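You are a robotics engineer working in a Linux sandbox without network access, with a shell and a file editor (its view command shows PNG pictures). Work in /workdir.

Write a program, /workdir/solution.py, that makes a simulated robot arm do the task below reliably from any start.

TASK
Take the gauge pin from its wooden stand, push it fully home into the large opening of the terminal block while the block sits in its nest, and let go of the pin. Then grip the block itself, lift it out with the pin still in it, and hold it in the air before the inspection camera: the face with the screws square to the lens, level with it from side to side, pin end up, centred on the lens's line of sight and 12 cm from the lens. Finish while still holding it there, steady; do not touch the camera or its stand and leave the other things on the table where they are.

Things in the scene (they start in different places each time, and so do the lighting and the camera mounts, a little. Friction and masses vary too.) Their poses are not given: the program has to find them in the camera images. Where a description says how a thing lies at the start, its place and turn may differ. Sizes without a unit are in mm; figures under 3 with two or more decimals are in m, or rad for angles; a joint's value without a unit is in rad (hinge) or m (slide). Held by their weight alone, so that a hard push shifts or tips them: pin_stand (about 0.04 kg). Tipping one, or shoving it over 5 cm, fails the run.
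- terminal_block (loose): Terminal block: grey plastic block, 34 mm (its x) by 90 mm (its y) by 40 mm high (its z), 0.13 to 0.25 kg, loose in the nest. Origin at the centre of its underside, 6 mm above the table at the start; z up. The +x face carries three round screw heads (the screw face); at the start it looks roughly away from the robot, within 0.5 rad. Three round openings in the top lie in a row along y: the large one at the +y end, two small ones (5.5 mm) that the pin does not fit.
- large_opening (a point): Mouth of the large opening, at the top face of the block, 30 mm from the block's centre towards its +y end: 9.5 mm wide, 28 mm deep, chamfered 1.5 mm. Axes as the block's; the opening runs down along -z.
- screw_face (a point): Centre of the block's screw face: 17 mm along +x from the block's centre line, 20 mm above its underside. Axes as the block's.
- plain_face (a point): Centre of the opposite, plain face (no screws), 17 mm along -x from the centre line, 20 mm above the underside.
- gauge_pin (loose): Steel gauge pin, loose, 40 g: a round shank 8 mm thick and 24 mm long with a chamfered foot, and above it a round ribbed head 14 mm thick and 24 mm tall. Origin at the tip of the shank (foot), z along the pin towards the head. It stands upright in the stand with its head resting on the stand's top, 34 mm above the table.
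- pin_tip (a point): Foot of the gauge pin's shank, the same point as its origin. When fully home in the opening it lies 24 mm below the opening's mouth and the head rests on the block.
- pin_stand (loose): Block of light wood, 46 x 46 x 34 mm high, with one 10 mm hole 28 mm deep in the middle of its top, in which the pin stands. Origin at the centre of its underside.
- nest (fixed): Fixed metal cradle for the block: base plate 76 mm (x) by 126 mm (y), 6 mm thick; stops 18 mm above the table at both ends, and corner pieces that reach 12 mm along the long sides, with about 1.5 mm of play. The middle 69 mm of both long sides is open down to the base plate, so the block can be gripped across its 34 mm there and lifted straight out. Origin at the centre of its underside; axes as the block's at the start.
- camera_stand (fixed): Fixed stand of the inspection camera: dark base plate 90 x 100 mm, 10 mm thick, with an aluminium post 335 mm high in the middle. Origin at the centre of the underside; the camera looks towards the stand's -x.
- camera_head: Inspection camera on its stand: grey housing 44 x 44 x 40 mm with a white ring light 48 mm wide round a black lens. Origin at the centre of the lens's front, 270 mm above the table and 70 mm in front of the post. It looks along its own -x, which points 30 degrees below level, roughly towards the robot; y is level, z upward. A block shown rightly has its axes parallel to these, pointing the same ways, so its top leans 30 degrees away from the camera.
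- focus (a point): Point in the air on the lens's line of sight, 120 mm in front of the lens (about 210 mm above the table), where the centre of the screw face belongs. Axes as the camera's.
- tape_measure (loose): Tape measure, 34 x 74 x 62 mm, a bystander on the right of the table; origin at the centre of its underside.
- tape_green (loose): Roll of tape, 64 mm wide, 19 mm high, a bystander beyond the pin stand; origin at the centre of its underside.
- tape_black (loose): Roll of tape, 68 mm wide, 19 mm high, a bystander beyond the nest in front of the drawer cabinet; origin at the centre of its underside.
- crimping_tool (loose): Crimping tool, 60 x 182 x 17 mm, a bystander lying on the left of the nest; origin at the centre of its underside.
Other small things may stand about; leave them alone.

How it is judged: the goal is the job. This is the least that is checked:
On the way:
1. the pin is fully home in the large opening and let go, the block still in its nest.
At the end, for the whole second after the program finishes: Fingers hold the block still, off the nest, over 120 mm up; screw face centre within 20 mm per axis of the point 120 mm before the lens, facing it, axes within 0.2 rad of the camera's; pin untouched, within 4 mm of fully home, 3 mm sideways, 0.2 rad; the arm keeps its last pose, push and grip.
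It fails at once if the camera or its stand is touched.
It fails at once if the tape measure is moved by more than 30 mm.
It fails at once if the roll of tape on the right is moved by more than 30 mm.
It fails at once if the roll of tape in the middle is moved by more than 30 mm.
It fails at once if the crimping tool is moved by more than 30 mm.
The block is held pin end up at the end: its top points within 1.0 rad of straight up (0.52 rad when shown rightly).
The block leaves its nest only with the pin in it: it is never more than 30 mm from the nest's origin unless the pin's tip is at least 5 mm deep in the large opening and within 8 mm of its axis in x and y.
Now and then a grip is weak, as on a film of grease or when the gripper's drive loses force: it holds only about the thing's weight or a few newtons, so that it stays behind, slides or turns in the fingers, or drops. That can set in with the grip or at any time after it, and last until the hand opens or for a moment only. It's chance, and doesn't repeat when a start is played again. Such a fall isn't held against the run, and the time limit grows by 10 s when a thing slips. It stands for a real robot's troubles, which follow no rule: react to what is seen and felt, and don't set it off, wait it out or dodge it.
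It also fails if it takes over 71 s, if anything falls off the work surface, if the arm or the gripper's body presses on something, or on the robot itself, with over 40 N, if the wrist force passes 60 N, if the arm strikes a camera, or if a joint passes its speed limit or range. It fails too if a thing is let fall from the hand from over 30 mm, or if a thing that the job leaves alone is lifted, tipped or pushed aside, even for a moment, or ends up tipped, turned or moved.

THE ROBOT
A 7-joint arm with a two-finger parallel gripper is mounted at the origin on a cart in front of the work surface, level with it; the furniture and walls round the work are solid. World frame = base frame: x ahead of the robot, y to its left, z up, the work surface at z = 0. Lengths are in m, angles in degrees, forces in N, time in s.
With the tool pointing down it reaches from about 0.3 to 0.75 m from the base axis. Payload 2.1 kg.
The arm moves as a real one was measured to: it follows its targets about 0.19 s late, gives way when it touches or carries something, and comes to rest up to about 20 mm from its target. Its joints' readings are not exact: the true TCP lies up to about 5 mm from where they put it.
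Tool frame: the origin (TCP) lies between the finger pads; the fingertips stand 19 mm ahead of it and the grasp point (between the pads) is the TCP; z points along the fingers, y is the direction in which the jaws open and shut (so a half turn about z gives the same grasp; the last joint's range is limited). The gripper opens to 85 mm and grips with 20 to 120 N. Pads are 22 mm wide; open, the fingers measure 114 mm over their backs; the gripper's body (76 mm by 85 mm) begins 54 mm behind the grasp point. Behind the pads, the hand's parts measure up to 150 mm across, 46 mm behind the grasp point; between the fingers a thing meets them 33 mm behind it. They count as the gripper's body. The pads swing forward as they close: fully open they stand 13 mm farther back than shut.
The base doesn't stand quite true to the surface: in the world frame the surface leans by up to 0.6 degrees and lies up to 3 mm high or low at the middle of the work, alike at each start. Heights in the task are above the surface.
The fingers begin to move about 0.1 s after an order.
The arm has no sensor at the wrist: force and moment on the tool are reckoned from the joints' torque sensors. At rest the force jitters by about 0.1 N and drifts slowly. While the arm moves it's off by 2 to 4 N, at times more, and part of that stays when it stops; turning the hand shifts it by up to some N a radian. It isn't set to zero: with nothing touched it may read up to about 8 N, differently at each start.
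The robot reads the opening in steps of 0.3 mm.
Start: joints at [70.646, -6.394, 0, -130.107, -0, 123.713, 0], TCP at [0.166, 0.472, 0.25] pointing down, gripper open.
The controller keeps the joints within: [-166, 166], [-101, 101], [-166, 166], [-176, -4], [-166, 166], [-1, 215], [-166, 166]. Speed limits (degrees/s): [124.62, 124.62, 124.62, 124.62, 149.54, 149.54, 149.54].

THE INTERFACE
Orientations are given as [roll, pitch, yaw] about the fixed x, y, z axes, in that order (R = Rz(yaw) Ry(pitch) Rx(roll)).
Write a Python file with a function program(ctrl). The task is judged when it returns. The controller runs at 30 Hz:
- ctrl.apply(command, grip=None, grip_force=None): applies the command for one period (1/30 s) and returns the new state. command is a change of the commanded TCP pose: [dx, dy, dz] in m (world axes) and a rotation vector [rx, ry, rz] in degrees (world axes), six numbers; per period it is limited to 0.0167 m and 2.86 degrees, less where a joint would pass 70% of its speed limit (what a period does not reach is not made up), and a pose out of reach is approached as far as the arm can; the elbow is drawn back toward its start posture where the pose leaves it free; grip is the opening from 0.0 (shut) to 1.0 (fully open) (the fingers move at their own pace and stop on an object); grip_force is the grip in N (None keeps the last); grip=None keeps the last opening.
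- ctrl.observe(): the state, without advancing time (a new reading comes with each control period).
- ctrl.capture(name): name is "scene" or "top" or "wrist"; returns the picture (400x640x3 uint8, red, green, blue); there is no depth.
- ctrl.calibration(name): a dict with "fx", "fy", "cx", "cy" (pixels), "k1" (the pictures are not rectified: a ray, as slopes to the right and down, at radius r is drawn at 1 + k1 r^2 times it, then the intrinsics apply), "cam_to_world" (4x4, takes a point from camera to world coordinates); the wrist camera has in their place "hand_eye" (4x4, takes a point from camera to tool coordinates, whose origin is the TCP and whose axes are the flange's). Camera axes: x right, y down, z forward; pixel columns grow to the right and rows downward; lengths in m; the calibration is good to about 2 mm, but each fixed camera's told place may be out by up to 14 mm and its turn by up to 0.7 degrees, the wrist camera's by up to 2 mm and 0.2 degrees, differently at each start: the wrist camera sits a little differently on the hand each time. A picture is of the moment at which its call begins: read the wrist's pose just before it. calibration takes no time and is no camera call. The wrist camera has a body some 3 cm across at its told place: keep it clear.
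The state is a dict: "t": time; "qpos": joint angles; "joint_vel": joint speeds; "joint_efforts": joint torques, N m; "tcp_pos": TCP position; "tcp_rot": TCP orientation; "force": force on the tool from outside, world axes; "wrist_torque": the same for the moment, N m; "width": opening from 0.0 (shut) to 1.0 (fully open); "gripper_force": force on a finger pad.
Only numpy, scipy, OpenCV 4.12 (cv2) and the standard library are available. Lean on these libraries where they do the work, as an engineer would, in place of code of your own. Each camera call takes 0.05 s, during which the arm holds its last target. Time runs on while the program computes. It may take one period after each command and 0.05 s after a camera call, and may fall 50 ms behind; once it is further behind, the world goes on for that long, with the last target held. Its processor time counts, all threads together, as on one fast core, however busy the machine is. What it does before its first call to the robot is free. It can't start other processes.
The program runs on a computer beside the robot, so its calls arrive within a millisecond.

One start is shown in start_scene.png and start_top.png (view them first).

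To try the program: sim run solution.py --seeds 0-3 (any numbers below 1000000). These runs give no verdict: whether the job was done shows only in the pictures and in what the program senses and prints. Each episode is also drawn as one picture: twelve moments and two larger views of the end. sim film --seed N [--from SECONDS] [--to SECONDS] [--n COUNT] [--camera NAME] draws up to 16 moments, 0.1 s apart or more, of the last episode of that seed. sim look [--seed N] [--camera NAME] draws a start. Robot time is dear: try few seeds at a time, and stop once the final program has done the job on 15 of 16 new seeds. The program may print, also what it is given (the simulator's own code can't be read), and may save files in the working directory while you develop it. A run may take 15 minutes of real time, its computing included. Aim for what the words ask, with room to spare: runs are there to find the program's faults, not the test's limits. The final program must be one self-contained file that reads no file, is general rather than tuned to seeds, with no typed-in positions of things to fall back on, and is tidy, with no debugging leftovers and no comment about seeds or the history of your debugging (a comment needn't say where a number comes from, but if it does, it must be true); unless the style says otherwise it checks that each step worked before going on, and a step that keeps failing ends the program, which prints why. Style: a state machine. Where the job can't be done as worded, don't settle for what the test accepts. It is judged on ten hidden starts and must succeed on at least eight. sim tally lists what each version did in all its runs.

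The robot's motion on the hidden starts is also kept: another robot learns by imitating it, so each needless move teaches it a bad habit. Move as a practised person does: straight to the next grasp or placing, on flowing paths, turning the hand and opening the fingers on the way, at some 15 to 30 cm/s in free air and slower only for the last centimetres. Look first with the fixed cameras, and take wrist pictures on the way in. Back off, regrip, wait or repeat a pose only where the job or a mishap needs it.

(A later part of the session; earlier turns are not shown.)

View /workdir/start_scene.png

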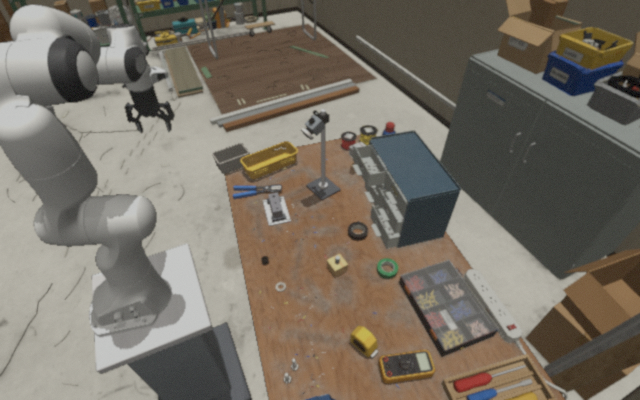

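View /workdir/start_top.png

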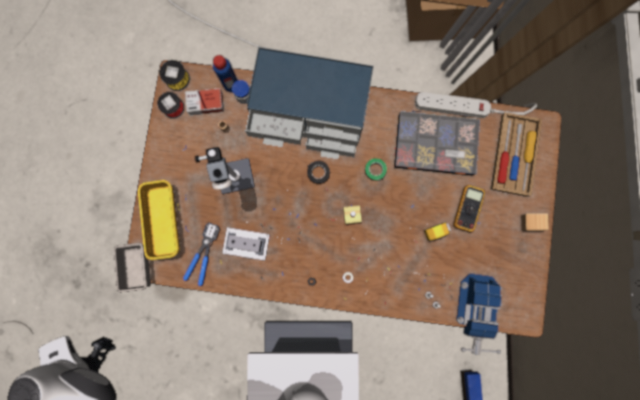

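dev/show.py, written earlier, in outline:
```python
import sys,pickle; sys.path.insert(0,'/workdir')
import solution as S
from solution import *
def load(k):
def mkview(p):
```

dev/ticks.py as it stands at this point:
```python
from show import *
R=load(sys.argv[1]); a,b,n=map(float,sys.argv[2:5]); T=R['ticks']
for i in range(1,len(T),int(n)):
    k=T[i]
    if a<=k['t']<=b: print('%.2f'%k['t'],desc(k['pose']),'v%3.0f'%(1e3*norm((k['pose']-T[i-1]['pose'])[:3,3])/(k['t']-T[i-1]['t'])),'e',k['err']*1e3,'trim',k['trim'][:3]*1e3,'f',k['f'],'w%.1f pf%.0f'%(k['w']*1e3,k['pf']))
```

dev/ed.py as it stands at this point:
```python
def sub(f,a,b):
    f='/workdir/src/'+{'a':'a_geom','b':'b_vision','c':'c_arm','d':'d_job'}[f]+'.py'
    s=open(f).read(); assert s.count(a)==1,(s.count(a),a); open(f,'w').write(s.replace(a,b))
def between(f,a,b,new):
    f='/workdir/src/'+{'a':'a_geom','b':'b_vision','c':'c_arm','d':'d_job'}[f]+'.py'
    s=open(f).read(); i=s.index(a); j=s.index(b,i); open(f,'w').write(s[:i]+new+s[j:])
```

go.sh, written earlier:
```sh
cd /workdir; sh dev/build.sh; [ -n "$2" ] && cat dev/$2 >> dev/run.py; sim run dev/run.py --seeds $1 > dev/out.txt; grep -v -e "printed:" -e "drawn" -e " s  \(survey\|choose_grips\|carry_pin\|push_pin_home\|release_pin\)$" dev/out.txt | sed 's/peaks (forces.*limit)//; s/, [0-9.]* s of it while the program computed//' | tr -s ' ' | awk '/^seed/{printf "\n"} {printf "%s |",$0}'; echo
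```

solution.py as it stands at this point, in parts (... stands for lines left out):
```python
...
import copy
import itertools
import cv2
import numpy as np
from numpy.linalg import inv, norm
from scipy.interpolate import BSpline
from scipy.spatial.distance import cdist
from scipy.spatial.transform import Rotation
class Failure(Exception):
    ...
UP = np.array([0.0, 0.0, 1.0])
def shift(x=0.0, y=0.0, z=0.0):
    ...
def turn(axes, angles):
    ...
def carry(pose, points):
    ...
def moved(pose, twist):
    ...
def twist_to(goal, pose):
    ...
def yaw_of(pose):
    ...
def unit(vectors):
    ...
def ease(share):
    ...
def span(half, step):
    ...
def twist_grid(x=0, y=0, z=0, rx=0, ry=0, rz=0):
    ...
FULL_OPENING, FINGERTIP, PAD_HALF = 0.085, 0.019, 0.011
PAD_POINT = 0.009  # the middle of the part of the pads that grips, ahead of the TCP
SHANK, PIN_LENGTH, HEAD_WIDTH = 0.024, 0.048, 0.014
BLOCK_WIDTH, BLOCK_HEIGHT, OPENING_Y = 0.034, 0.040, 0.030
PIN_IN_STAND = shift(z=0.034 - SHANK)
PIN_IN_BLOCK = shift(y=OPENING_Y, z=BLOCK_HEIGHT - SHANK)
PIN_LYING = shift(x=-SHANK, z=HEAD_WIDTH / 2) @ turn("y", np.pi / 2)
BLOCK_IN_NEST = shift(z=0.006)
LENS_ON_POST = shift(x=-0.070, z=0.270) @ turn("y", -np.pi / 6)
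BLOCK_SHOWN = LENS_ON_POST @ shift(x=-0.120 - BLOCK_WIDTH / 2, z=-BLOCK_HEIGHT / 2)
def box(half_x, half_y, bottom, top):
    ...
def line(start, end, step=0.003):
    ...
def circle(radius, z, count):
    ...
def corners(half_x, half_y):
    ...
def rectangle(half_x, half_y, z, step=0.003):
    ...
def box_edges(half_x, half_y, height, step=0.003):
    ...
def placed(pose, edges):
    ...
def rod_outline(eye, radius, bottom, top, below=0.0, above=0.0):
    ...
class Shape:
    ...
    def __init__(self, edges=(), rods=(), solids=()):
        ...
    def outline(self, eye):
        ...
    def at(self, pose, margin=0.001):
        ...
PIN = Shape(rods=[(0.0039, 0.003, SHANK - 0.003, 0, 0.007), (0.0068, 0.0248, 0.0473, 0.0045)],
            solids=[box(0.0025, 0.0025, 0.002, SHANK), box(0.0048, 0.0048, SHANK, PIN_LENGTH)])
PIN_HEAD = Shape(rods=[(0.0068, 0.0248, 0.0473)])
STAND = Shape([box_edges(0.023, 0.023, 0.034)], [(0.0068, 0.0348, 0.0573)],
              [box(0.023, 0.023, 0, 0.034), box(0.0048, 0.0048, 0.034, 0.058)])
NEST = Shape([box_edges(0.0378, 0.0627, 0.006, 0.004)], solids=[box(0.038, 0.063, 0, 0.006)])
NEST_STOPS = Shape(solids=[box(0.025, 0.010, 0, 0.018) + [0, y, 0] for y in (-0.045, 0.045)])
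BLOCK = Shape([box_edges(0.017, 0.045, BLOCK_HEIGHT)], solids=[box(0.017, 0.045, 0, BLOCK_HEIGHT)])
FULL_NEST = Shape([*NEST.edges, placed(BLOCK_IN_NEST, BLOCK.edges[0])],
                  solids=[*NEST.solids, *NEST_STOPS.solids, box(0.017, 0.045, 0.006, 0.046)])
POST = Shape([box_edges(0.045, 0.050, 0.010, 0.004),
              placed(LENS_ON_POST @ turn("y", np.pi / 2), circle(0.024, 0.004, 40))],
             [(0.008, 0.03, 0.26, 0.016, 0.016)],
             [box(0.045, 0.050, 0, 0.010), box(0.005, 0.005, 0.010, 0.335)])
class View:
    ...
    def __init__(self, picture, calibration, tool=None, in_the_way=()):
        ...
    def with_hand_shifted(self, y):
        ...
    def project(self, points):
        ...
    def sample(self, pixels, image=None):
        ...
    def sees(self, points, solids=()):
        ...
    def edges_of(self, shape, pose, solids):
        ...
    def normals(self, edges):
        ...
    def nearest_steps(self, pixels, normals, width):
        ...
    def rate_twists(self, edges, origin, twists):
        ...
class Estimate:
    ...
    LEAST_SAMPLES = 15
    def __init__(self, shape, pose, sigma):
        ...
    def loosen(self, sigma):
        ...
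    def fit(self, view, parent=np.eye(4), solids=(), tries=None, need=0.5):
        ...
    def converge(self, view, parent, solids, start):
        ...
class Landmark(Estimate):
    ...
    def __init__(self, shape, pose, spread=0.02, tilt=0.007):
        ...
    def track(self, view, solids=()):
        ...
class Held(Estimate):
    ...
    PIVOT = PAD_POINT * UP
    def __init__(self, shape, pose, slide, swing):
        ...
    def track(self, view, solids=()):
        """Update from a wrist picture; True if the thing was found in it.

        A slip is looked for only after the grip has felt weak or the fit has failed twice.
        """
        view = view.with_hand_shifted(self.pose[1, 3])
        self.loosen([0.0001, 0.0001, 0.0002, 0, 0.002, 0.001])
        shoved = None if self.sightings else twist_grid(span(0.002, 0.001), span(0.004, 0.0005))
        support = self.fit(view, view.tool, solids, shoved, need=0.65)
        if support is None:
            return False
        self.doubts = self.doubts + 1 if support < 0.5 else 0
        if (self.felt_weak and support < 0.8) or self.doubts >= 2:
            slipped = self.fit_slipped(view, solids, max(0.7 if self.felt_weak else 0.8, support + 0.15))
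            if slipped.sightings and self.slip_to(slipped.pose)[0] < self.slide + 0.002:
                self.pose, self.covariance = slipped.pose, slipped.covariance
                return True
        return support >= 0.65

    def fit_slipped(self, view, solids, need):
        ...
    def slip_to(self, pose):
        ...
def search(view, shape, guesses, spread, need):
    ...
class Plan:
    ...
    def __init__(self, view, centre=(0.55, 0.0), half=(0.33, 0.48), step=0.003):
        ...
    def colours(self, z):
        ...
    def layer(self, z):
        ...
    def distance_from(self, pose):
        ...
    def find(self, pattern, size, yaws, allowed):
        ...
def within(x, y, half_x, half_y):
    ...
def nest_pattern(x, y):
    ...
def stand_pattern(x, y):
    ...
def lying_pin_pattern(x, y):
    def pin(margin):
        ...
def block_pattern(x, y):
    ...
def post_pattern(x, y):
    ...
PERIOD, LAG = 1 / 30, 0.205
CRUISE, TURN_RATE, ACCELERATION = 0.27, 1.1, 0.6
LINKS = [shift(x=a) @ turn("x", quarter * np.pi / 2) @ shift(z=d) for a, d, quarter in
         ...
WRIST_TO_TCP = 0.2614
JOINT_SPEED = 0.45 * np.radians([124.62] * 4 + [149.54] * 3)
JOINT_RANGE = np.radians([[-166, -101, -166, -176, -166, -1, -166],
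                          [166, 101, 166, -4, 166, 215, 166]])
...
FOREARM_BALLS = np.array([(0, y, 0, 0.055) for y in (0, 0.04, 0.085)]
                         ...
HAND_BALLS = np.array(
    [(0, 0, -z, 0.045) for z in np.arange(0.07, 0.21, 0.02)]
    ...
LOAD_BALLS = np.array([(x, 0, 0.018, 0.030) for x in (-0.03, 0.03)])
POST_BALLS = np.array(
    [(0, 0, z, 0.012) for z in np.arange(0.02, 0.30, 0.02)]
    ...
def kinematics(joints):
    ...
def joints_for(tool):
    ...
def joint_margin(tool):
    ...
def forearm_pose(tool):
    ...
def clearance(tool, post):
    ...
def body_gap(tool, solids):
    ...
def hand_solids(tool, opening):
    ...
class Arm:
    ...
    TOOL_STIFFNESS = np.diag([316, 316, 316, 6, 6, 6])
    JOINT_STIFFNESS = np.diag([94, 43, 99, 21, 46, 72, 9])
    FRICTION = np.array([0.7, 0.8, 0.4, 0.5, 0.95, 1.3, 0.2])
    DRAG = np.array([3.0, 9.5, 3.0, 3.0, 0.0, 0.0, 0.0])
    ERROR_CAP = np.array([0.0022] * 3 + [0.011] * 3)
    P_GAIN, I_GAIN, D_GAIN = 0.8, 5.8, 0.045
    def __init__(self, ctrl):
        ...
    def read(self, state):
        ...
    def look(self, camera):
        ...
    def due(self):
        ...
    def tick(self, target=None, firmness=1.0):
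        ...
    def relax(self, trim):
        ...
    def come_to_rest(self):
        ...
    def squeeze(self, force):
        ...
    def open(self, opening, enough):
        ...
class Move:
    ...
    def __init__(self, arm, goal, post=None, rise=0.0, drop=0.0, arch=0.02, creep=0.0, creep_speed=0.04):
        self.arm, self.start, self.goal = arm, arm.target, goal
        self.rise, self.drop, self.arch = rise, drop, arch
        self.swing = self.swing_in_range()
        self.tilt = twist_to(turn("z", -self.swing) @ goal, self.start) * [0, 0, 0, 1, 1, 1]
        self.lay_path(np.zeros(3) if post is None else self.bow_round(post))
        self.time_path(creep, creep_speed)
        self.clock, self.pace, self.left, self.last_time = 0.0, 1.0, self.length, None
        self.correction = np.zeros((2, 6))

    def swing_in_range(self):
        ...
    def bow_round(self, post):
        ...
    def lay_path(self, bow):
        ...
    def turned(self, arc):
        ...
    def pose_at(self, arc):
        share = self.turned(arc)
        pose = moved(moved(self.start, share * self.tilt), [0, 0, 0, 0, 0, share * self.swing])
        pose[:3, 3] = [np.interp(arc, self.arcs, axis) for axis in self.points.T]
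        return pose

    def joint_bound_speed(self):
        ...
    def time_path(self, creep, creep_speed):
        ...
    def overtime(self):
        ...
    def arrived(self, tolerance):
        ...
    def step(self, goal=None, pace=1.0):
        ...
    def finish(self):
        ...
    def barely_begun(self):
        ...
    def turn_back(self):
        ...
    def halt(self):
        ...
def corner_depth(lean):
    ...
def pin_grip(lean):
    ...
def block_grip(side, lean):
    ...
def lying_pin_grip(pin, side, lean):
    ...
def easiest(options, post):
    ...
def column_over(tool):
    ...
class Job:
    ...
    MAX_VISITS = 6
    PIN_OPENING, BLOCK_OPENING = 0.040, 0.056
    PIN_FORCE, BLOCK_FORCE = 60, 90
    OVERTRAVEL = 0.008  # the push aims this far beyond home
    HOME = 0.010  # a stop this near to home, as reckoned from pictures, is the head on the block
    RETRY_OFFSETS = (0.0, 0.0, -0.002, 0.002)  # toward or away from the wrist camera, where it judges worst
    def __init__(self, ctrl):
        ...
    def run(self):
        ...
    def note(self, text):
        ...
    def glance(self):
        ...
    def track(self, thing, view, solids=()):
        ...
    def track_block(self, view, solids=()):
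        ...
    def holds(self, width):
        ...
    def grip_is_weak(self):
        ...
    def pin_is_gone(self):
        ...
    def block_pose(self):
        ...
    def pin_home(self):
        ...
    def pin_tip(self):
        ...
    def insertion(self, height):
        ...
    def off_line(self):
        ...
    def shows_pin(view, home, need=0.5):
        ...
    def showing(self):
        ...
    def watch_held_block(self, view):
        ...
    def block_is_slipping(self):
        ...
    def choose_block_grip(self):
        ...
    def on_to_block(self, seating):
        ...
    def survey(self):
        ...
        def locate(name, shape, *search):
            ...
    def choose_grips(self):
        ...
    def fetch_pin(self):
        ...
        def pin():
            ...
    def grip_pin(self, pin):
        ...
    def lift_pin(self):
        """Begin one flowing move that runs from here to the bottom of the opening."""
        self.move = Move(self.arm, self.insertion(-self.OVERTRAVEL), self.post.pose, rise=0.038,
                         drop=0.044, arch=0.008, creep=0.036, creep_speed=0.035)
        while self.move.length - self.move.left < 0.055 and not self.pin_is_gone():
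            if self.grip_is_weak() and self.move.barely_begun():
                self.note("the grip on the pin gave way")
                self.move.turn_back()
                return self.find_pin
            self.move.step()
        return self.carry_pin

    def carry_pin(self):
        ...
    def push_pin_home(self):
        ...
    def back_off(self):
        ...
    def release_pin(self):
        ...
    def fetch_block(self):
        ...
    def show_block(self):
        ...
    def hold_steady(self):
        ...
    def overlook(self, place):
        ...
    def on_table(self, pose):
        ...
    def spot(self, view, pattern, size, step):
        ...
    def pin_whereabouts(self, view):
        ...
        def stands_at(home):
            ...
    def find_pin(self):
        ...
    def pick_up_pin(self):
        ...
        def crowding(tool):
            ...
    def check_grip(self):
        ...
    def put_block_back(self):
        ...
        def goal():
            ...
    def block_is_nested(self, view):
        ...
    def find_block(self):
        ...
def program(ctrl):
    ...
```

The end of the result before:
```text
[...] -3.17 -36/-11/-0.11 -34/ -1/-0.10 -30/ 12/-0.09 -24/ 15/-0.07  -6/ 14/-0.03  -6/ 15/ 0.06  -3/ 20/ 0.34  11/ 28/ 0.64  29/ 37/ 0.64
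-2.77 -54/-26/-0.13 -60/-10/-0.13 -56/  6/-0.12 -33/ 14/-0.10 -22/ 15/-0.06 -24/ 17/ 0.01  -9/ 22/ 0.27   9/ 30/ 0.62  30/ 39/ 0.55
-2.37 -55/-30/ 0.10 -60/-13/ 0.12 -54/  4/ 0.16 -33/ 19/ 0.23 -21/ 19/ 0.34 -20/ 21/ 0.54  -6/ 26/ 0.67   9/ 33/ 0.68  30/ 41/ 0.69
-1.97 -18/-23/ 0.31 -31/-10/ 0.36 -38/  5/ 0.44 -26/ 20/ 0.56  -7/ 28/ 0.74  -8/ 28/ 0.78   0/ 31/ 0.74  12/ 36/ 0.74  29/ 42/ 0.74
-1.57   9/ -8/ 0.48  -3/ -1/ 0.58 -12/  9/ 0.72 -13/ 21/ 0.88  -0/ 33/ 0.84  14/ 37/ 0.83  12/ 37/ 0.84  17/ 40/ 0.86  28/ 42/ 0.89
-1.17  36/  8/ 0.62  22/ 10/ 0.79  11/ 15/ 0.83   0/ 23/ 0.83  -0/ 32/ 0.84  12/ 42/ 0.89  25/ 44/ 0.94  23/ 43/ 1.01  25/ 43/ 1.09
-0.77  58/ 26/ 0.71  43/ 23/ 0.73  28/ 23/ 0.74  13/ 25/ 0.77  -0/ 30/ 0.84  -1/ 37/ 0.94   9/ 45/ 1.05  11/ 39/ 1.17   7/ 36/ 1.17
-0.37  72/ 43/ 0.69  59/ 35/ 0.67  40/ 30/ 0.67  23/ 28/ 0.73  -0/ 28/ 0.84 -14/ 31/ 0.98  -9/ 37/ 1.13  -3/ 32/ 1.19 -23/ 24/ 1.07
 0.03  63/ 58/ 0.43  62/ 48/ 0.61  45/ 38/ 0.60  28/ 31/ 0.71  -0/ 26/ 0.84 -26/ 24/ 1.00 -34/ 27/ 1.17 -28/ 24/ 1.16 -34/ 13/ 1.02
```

```bash
cd /workdir/dev && cat > gap.py <<'E'
from show import *
for key in sys.argv[1:]:
    R=load(key);T=R['ticks'];g=np.array([clearance(k['pose'],R['post']) for k in T]);i=np.argmin(g)
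    P=T[i]['pose'];cam=carry(R['post'],POST_BALLS[:,:3]);D=cdist(carry(P,HAND_BALLS[:,:3]),cam)-HAND_BALLS[:,3:]-POST_BALLS[:,3];a,b=np.unravel_index(D.argmin(),D.shape)
    print(key,'%.0f'%(g[i]*1e3),'t%.1f'%T[i]['t'],desc(P),HAND_BALLS[a]*1e3,POST_BALLS[b]*1e3,'%.0f'%(D.min()*1e3))
    print((g[::8]*1e3).round().astype(int))
E
python3 gap.py 425069; python3 ticks.py 425069 15.7 18.7 4
```

```text
425069 9 t13.6 [ 537.   106.2   76.6 -180.    -1.8  -39.2] [   0.    0. -220.   50.] [-74.2  -5.6 287.3   9. ] 9
[432 422 365 293 233 198 189 188 213 244 253 276 285 275 272 271 273 272 274 278 270 212 174 139  81  56  44  45  43  43  43  44  45  44  44  46  46  48  47  47  47  44  27  10  18  26  44  40  35
  36  36  45  68  70  68  69  73  74  74  74  74]
15.75 [536.6  87.4  47.1 179.9  17.2 -88.8] v 20 e [ 1.5  0.1 -1.2 -0.3 -4.   3.6] trim [ 5.1 -6.   2. ] f [-0.2 -1.9 -3.7] w31.8 pf94
15.93 [ 537.    87.4   62.4 -179.5   16.9  -88.4] v135 e [1.4 0.3 4.2 2.8 0.1 4. ] trim [ 5.2 -6.   2.1] f [-0.5 -3.6 -4.3] w31.8 pf94
16.07 [ 535.7   89.4   93.8 -176.5   17.   -86. ] v285 e [-1.2  1.5 -0.6  0.1 12.8  9. ] trim [ 5.2 -5.9  2.2] f [ 4.  -6.2 -2.3] w31.8 pf94
16.25 [ 519.5   95.7  133.4 -170.    17.   -79.5] v169 e [ -0.5  -1.2 -13.1  -8.1 -13.2  31.3] trim [ 5.  -5.9  1.6] f [ 1.9 -4.7  1.2] w31.8 pf94
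16.38 [ 508.4   97.   141.6 -164.7   16.5  -74.1] v 79 e [  2.6  -1.5  -8.6  -8.  -15.3  31.3] trim [ 5.5 -6.5  0.3] f [ 1.5 -4.4  0.6] w31.8 pf94
16.57 [ 501.8   93.7  141.9 -161.4   15.6  -69.8] v 21 e [  3.7   3.6   5.2   7.8 -23.7  24.1] trim [ 6.3 -6.   0.6] f [ 2.8 -4.3 -1.3] w31.8 pf94
16.70 [ 501.1   97.2  152.4 -158.3   15.5  -66.8] v107 e [  0.3   2.    5.2   4.7 -17.1  18.4] trim [ 6.7 -5.5  1.2] f [ 1.9 -3.9 -2.1] w31.8 pf94
16.88 [ 491.7   98.6  173.1 -154.1   14.6  -62.9] v136 e [ -0.7   1.3  -0.4  13.2 -11.9  22.7] trim [ 6.5 -5.4  1.2] f [ 1.6 -4.6 -0.7] w31.8 pf94
17.02 [ 481.8   99.1  186.2 -151.3   14.8  -59.8] v107 e [  0.8   2.3   1.5  10.6 -17.6  23. ] trim [ 6.6 -4.7  1.5] f [ 0.2 -5.  -0.7] w31.8 pf94
17.20 [ 476.9  101.9  198.4 -149.9   14.6  -58.5] v 67 e [-0.6  2.1  2.1  8.9 -9.5 14.1] trim [ 6.6 -3.9  2.3] f [ 1.8 -5.6 -1.8] w31.8 pf94
17.33 [ 472.6  103.9  205.4 -149.6   14.6  -57.8] v 62 e [-1.2 -0.6  2.5  5.  -2.2  2.7] trim [ 6.2 -3.9  3.2] f [ 2.1 -4.9 -2.2] w31.8 pf94
17.52 [ 467.9  103.5  214.7 -149.6   14.7  -58. ] v 46 e [-1.5  0.6  2.6  4.2 -2.5  3.2] trim [ 5.2 -3.7  4.9] f [ 0.6 -4.5 -1.3] w31.8 pf94
17.65 [ 467.   104.4  216.6 -149.6   14.6  -57.9] v  9 e [-1.5 -0.2  1.8  3.  -0.1  2. ] trim [ 3.9 -3.5  6.5] f [ 1.  -4.2 -1.8] w31.8 pf94
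17.83 [ 466.2  104.4  215.9 -149.8   14.7  -57.9] v  5 e [-0.3 -0.8  2.5  3.8 -3.5  0. ] trim [ 3.5 -4.2  8.1] f [ 1.2 -3.9 -0.9] w31.8 pf94
17.97 [ 466.4  103.4  215.9 -149.8   14.7  -58. ] v  7 e [-0.2 -0.1  2.2  2.3 -3.4  2. ] trim [ 3.3 -4.5  9.9] f [ 1.2 -3.6 -1. ] w31.8 pf94
18.15 [ 466.3  103.1  215.9 -149.8   14.8  -57.9] v  3 e [ 0.1  0.3  2.   2.  -3.3  1.5] trim [ 3.3 -4.2 11.5] f [ 0.7 -3.8 -1.2] w31.8 pf94
18.28 [ 466.2  103.5  215.9 -149.8   14.8  -57.7] v  2 e [ 0.5 -0.1  2.   1.7 -3.  -0.2] trim [ 3.6 -4.1 13. ] f [ 0.9 -3.9 -1.3] w31.8 pf94
18.47 [ 466.5  103.2  216.3 -149.7   14.8  -57.7] v  5 e [ 0.5  0.   1.7  1.3 -2.3 -1.6] trim [ 3.8 -4.2 13.8] f [ 0.6 -4.1 -1.2] w31.8 pf94
18.60 [ 466.7  103.1  216.5 -149.7   14.8  -57.6] v  1 e [ 0.2  0.2  1.4  1.2 -1.6 -1.9] trim [ 3.8 -4.2 13.8] f [ 0.6 -4.  -1.2] w31.8 pf94
```

```bash
cd /workdir/dev && python3 - <<'E'
from ed import *
sub('c','twist_to(turn("z", -self.swing) @ goal, self.start)','twist_to(goal @ turn("z", self.swing), self.start)')
sub('c','moved(moved(self.start, share * self.tilt), [0, 0, 0, 0, 0, share * self.swing])','moved(self.start @ turn("z", -share * self.swing), share * self.tilt)')
sub('b','        return support >= 0.65\n','        return not self.doubts\n')
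sub('d','drop=0.044, arch=0.008, creep=0.036','drop=0.049, arch=0.003, creep=0.040')
E
sh go.sh 105,138,6,1
```

```bash
cd /workdir && awk 'length>120{print FILENAME": "FNR": "length}' solution.py; python3 -m pyflakes solution.py 2>&1 | head; python3 - <<'E'
import re,ast,collections
s=open('solution.py').read();t=ast.parse(s)
names=set()
for n in ast.walk(t):
    if isinstance(n,(ast.FunctionDef,ast.ClassDef)): names.add(n.name)
    elif isinstance(n,ast.Name) and isinstance(n.ctx,ast.Store): names.add(n.id)
    elif isinstance(n,ast.Attribute) and isinstance(n.ctx,ast.Store): names.add(n.attr)
c=collections.Counter(re.findall(r'\w+',s));print([n for n in names if c[n]<2]);print(len(s.splitlines()))
E
grep -n -i "seed\|debug\|print(" solution.py
```

```text

seed 105: ran (18.33 s) | : {'wrist_N': 14.86, 'joint_speed': 0.55} | key 425069 | grip yaw -1.57 lean 0.30 | pin spin 0.03 lean -0.30 | entry [ 1.4 -0.6] home [1.1 0.2 1.7] | 10.8 s fetch_block | 13.8 s show_block | 16.9 s done: block within 1.8 mm and 0.004 rad  | gap 37 vend 1.3 |
seed 138: ran (16.43 s) | : {'wrist_N': 8.36, 'joint_speed': 0.56} | key 425390 | grip yaw -1.57 lean 0.30 | pin spin -1.57 lean 0.45 | entry [-1.2 -0.9] home [ 0.5 -0.2 1.6] | 10.0 s fetch_block | 11.5 s show_block | 15.0 s done: block within 1.0 mm and 0.003 rad  | gap 35 vend 1.2 |
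seed 6: ran (16.97 s) | : {'wrist_N': 14.17, 'joint_speed': 0.5} | key 415391 | grip yaw 1.57 lean 0.45 | pin spin 1.17 lean -0.45 | entry [0. 1.8] home [0.8 0.4 1.8] | 9.1 s fetch_block | 11.1 s show_block | 11.3 s the grip on the block gave way | 11.6 s find_block | 11.8 s fetch_block | 12.6 s show_block | 15.6 s done: block within 1.2 mm and 0.006 rad  | gap 24 vend 0.1 |
seed 1: ran (16.57 s) | : {'wrist_N': 8.31, 'joint_speed': 0.55} | key 430251 | grip yaw 1.57 lean -0.00 | pin spin 1.57 lean 0.00 | entry [ 0.5 -0.1] home [ 0.5 -0.1 2. ] | 9.8 s fetch_block | 11.3 s show_block | 15.2 s done: block within 1.8 mm and 0.003 rad  | gap 69 vend 1.1 |4 run |
```

```text
['program']
1362
876:        print(f"{self.arm.time:5.1f} s  {text}")
1362:        print("Stopped:", failure)
```

```bash
cd /workdir && md5sum solution.py && sim run solution.py --seeds 300-315 > dev/final.txt; grep -v -e "printed:" -e " s  \(survey\|lift_pin\|fetch_pin\|hold_steady\|choose_grips\|carry_pin\|push_pin_home\|release_pin\)$" dev/final.txt | sed 's/peaks (forces.*limit)//; s/of its pose before.*//' | tr -s ' ' | awk '/^seed/{printf "\n"} {printf "%s |",$0}'
```

```text
6011d2de25cbc4865a601954814c8aea  solution.py

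seed 300: ran (17.68 s, 0.62 s of it while the program computed) | : {'wrist_N': 10.89, 'joint_speed': 0.58} | 10.1 s fetch_block | 11.6 s show_block | 11.8 s the grip on the block gave way | 12.1 s find_block | 12.4 s fetch_block | 13.1 s show_block | 16.3 s done: block within 1.6 mm and 0.002 rad  |
seed 301: ran (16.35 s, 0.65 s of it while the program computed) | : {'wrist_N': 8.06, 'joint_speed': 0.53} | 5.3 s the grip on the pin gave way | 5.6 s find_pin | 10.0 s fetch_block | 11.5 s show_block | 15.0 s done: block within 2.7 mm and 0.005 rad  |
seed 302: ran (15.31 s, 0.61 s of it while the program computed) | : {'wrist_N': 6.72, 'joint_speed': 0.55} | 9.3 s fetch_block | 10.8 s show_block | 14.0 s done: block within 1.5 mm and 0.003 rad  |
seed 303: ran (14.32 s, 0.58 s of it while the program computed) | : {'wrist_N': 7.25, 'joint_speed': 0.62} | 8.8 s fetch_block | 10.3 s show_block | 13.0 s done: block within 1.8 mm and 0.006 rad  |
seed 304: ran (14.67 s, 0.59 s of it while the program computed) | : {'wrist_N': 7.16, 'joint_speed': 0.44} | 8.7 s fetch_block | 10.2 s show_block | 13.3 s done: block within 3.6 mm and 0.005 rad  |
seed 305: ran (14.75 s, 0.63 s of it while the program computed) | : {'wrist_N': 7.3, 'joint_speed': 0.55} | 8.8 s fetch_block | 10.3 s show_block | 13.4 s done: block within 4.0 mm and 0.003 rad  |
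seed 306: ran (16.45 s, 0.68 s of it while the program computed) | : {'wrist_N': 8.65, 'joint_speed': 0.55} | 10.3 s fetch_block | 11.8 s show_block | 15.1 s done: block within 0.9 mm and 0.003 rad  |
seed 307: ran (17.48 s, 0.6 s of it while the program computed) | : {'wrist_N': 12.72, 'joint_speed': 0.59} | 10.0 s fetch_block | 11.5 s show_block | 11.7 s the grip on the block gave way | 12.0 s find_block | 12.3 s fetch_block | 13.1 s show_block | 16.1 s done: block within 1.2 mm and 0.003 rad  |
seed 308: ran (16.78 s, 0.6 s of it while the program computed) | : {'wrist_N': 8.91, 'joint_speed': 0.58} | 10.7 s fetch_block | 12.5 s show_block | 15.4 s done: block within 1.8 mm and 0.006 rad  |
seed 309: ran (15.42 s, 0.53 s of it while the program computed) | : {'wrist_N': 14.0, 'joint_speed': 0.53} | 9.8 s fetch_block | 11.3 s show_block | 14.1 s done: block within 1.2 mm and 0.003 rad  |
seed 310: ran (16.5 s, 0.63 s of it while the program computed) | : {'wrist_N': 14.99, 'joint_speed': 0.55} | 10.1 s fetch_block | 11.6 s show_block | 15.2 s done: block within 1.6 mm and 0.003 rad  |
seed 311: ran (15.57 s, 0.6 s of it while the program computed) | : {'wrist_N': 10.56, 'joint_speed': 0.53} | 9.8 s fetch_block | 11.3 s show_block | 14.2 s done: block within 1.8 mm and 0.006 rad  |
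seed 312: ran (15.62 s, 0.61 s of it while the program computed) | : {'wrist_N': 8.54, 'joint_speed': 0.49} | 8.9 s fetch_block | 10.4 s show_block | 14.3 s done: block within 1.5 mm and 0.004 rad  |
seed 313: ran (15.78 s, 0.55 s of it while the program computed) | : {'wrist_N': 7.4, 'joint_speed': 0.53} | 10.0 s fetch_block | 11.7 s show_block | 14.4 s done: block within 0.9 mm and 0.002 rad  |
seed 314: ran (16.49 s, 0.68 s of it while the program computed) | : {'wrist_N': 9.24, 'joint_speed': 0.61} | 10.9 s fetch_block | 12.4 s show_block | 15.1 s done: block within 2.1 mm and 0.004 rad  |
seed 315: ran (15.17 s, 0.66 s of it while the program computed) | : {'wrist_N': 6.93, 'joint_speed': 0.52} | 9.3 s fetch_block | 10.8 s show_block | 13.8 s done: block within 1.4 mm and 0.003 rad  |
seed 300 drawn, picture: /workdir/pics/film_111_300.png |
seed 301 drawn, picture: /workdir/pics/film_111_301.png |
seed 302 drawn, picture: /workdir/pics/film_111_302.png |
seed 303 drawn, picture: /workdir/pics/film_111_303.png |
seed 304 drawn, picture: /workdir/pics/film_111_304.png |
seed 305 drawn, picture: /workdir/pics/film_111_305.png |
seed 306 drawn, picture: /workdir/pics/film_111_306.png |
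seed 307 drawn, picture: /workdir/pics/film_111_307.png |
seed 308 drawn, picture: /workdir/pics/film_111_308.png |
seed 309 drawn, picture: /workdir/pics/film_111_309.png |
seed 310 drawn, picture: /workdir/pics/film_111_310.png |
seed 311 drawn, picture: /workdir/pics/film_111_311.png |
seed 312 drawn, picture: /workdir/pics/film_111_312.png |
seed 313 drawn, picture: /workdir/pics/film_111_313.png |
seed 314 drawn, picture: /workdir/pics/film_111_314.png |
seed 315 drawn, picture: /workdir/pics/film_111_315.png |16 run |
```

View /workdir/pics/film_111_300.png

```bash
cd /workdir && python3 -c "
import cv2;print(cv2.imread('pics/film_111_300.png').shape)"; sim tally | tail -30
```

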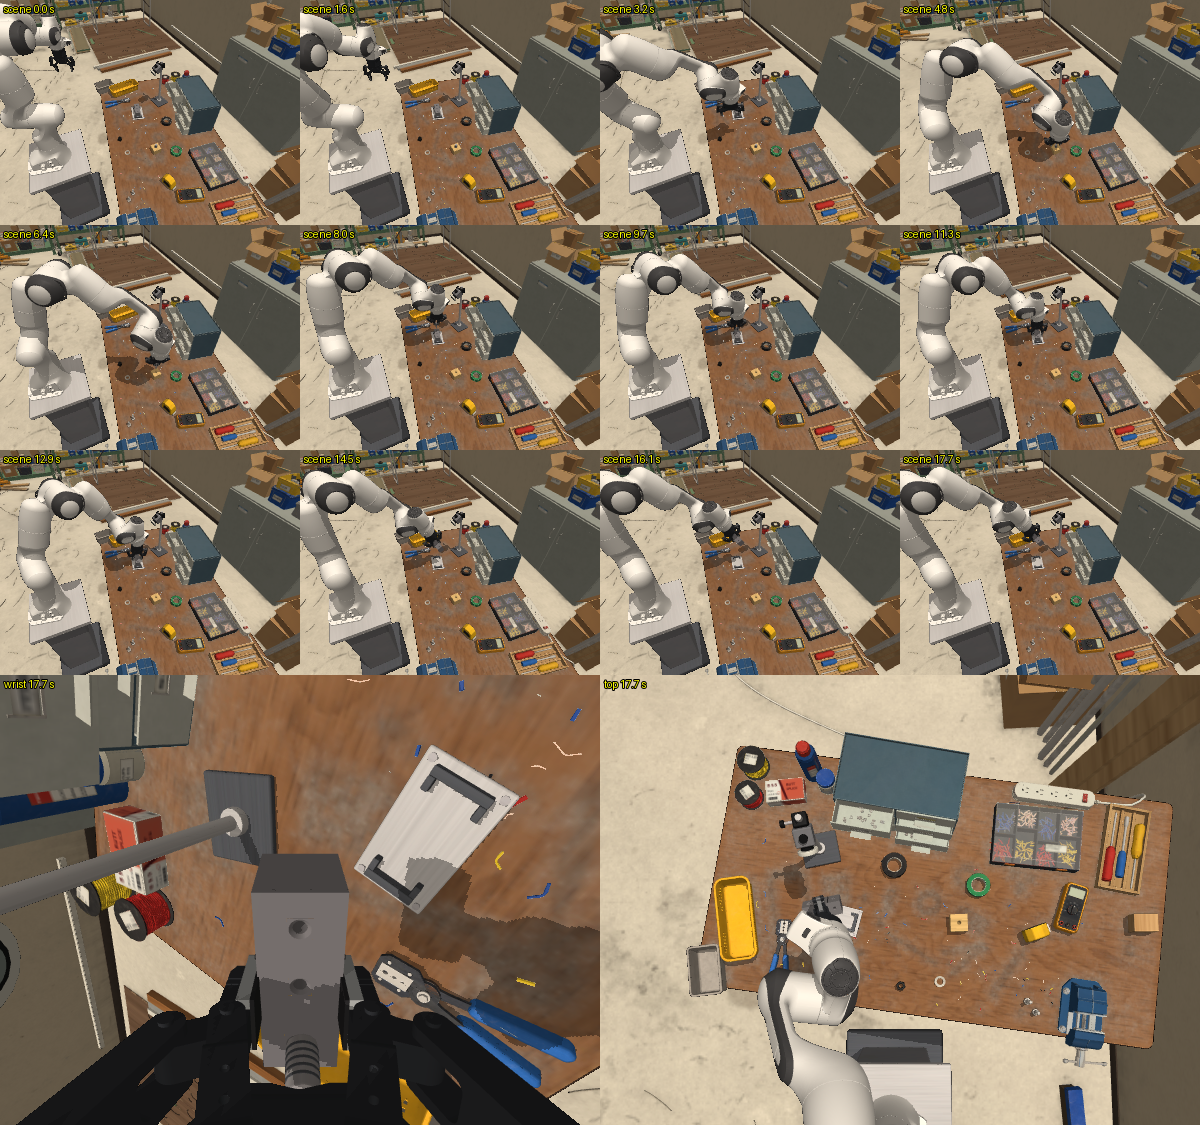

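```text
(1125, 1200, 3)
versions 1-4: 22 runs
version 5, dev/run.py: 8 runs, on seeds 1,3-5,105,114,138,194; peak wrist force 17 N, highest fall 0 mm, largest shift of a thing to be left alone 4 mm
version 6, dev/run.py: 6 runs, on seeds 1,6-9,138; peak wrist force 31 N, highest fall 0 mm, largest shift of a thing to be left alone 2 mm
version 7, dev/run.py: 8 runs, on seeds 0-2,4-5,8-9,138; peak wrist force 16 N, highest fall 64 mm, largest shift of a thing to be left alone 2 mm
version 8, dev/run.py: 16 runs, on seeds 200-215; peak wrist force 26 N, highest fall 0 mm, largest shift of a thing to be left alone 2 mm
version 9, dev/run.py: 8 runs, on seeds 0,2,4-5,8-9,208,215; peak wrist force 17 N, highest fall 64 mm, largest shift of a thing to be left alone 4 mm
version 10, dev/run.py: 5 runs, on seeds 2,6-7,105,138; peak wrist force 15 N, highest fall 0 mm, largest shift of a thing to be left alone 4 mm
version 11, dev/run.py: 4 runs, on seeds 4-5,8-9; peak wrist force 33 N, highest fall 46 mm, largest shift of a thing to be left alone 3 mm
version 12, dev/run.py: 3 runs, on seeds 105,114,138; peak wrist force 16 N, highest fall 0 mm, largest shift of a thing to be left alone 4 mm
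version 13, dev/run.py: 6 runs, on seeds 0,2,4-5,8-9; peak wrist force 27 N, highest fall 61 mm, largest shift of a thing to be left alone 3 mm
version 14, dev/run.py: 5 runs, on seeds 0,2,5,8,105; peak wrist force 15 N, highest fall 62 mm, largest shift of a thing to be left alone 4 mm
version 15, dev/run.py: 4 runs, on seeds 1,6,105,138; peak wrist force 15 N, highest fall 0 mm, largest shift of a thing to be left alone 3 mm
version 16, solution.py as it stands: 16 runs, on seeds 300-315; peak wrist force 15 N, highest fall 0 mm, largest shift of a thing to be left alone 2 mm
```

```bash
cd /workdir && python3 -c "
import cv2,numpy as np
I=[cv2.resize(cv2.imread(f'pics/film_111_{s}.png')[675:,:600],(400,300),interpolation=cv2.INTER_AREA) for s in range(300,316)]
cv2.imwrite('dev/a.png',np.vstack([np.hstack(I[i:i+4]) for i in range(0,16,4)]))"; md5sum solution.py
```

View /workdir/dev/a.png

```text
6011d2de25cbc4865a601954814c8aea  solution.py
```

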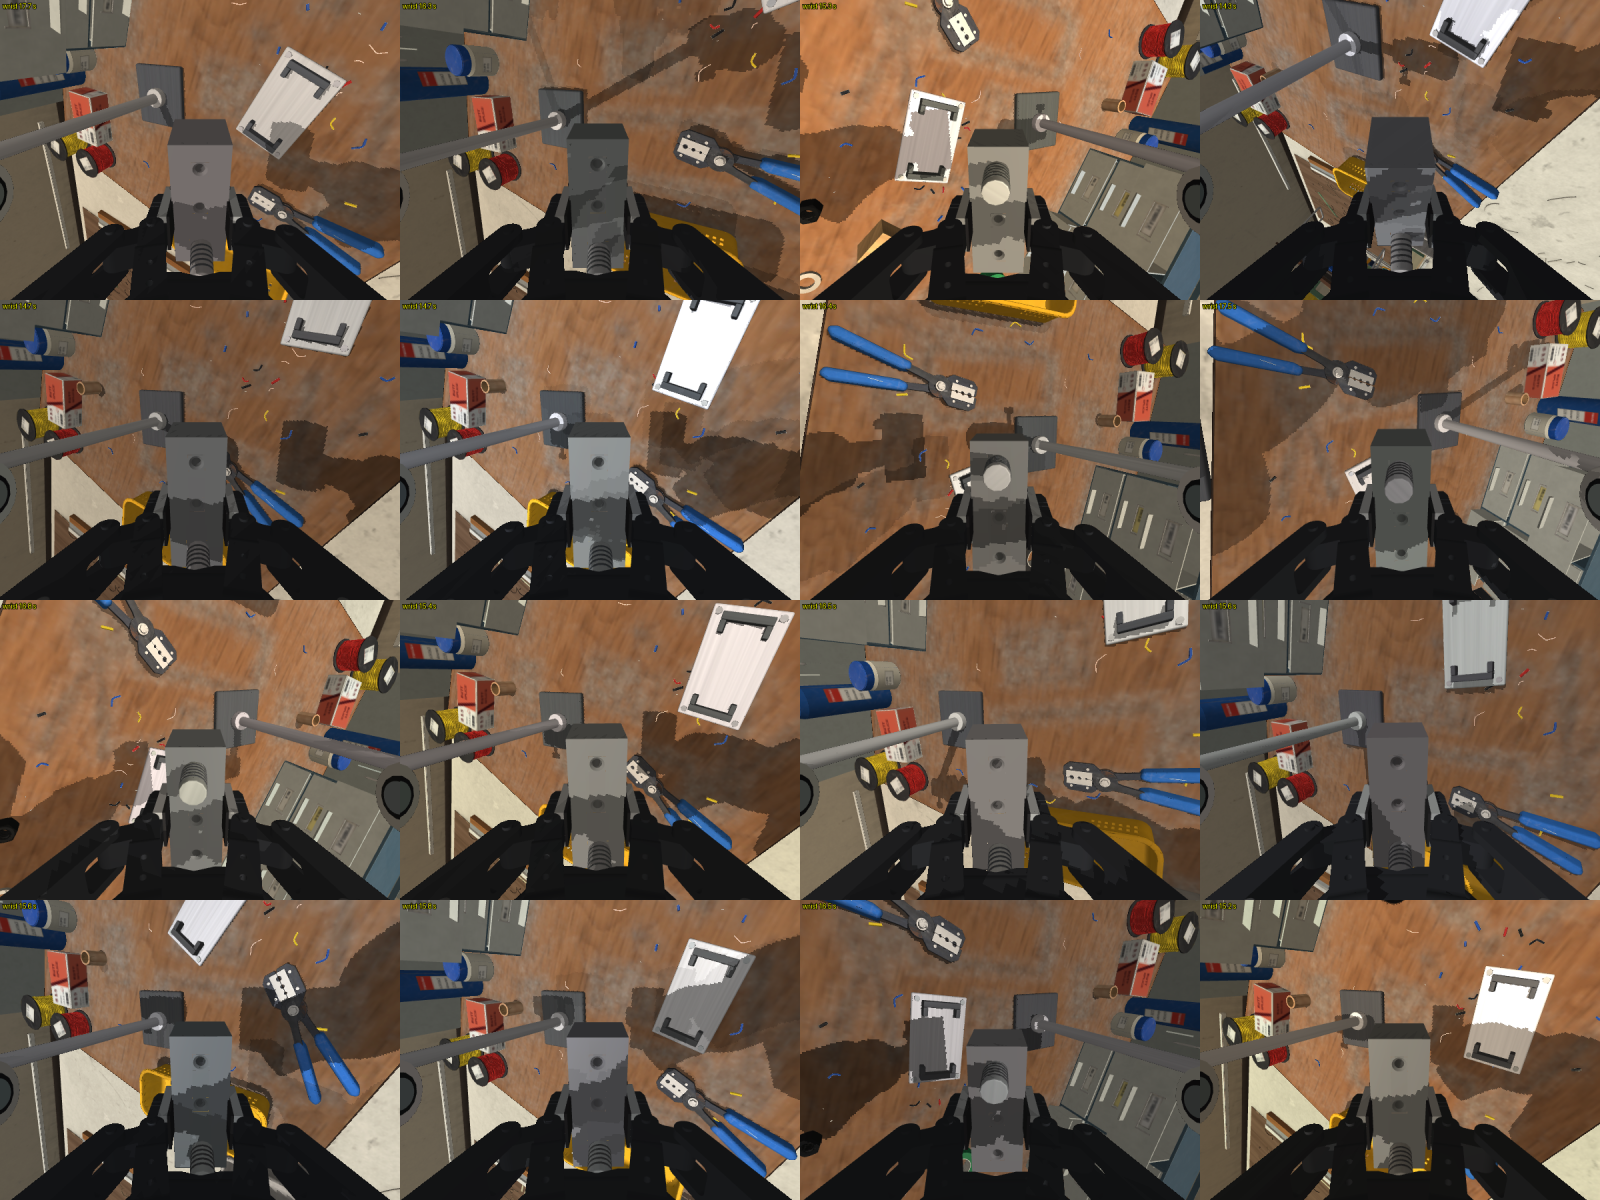

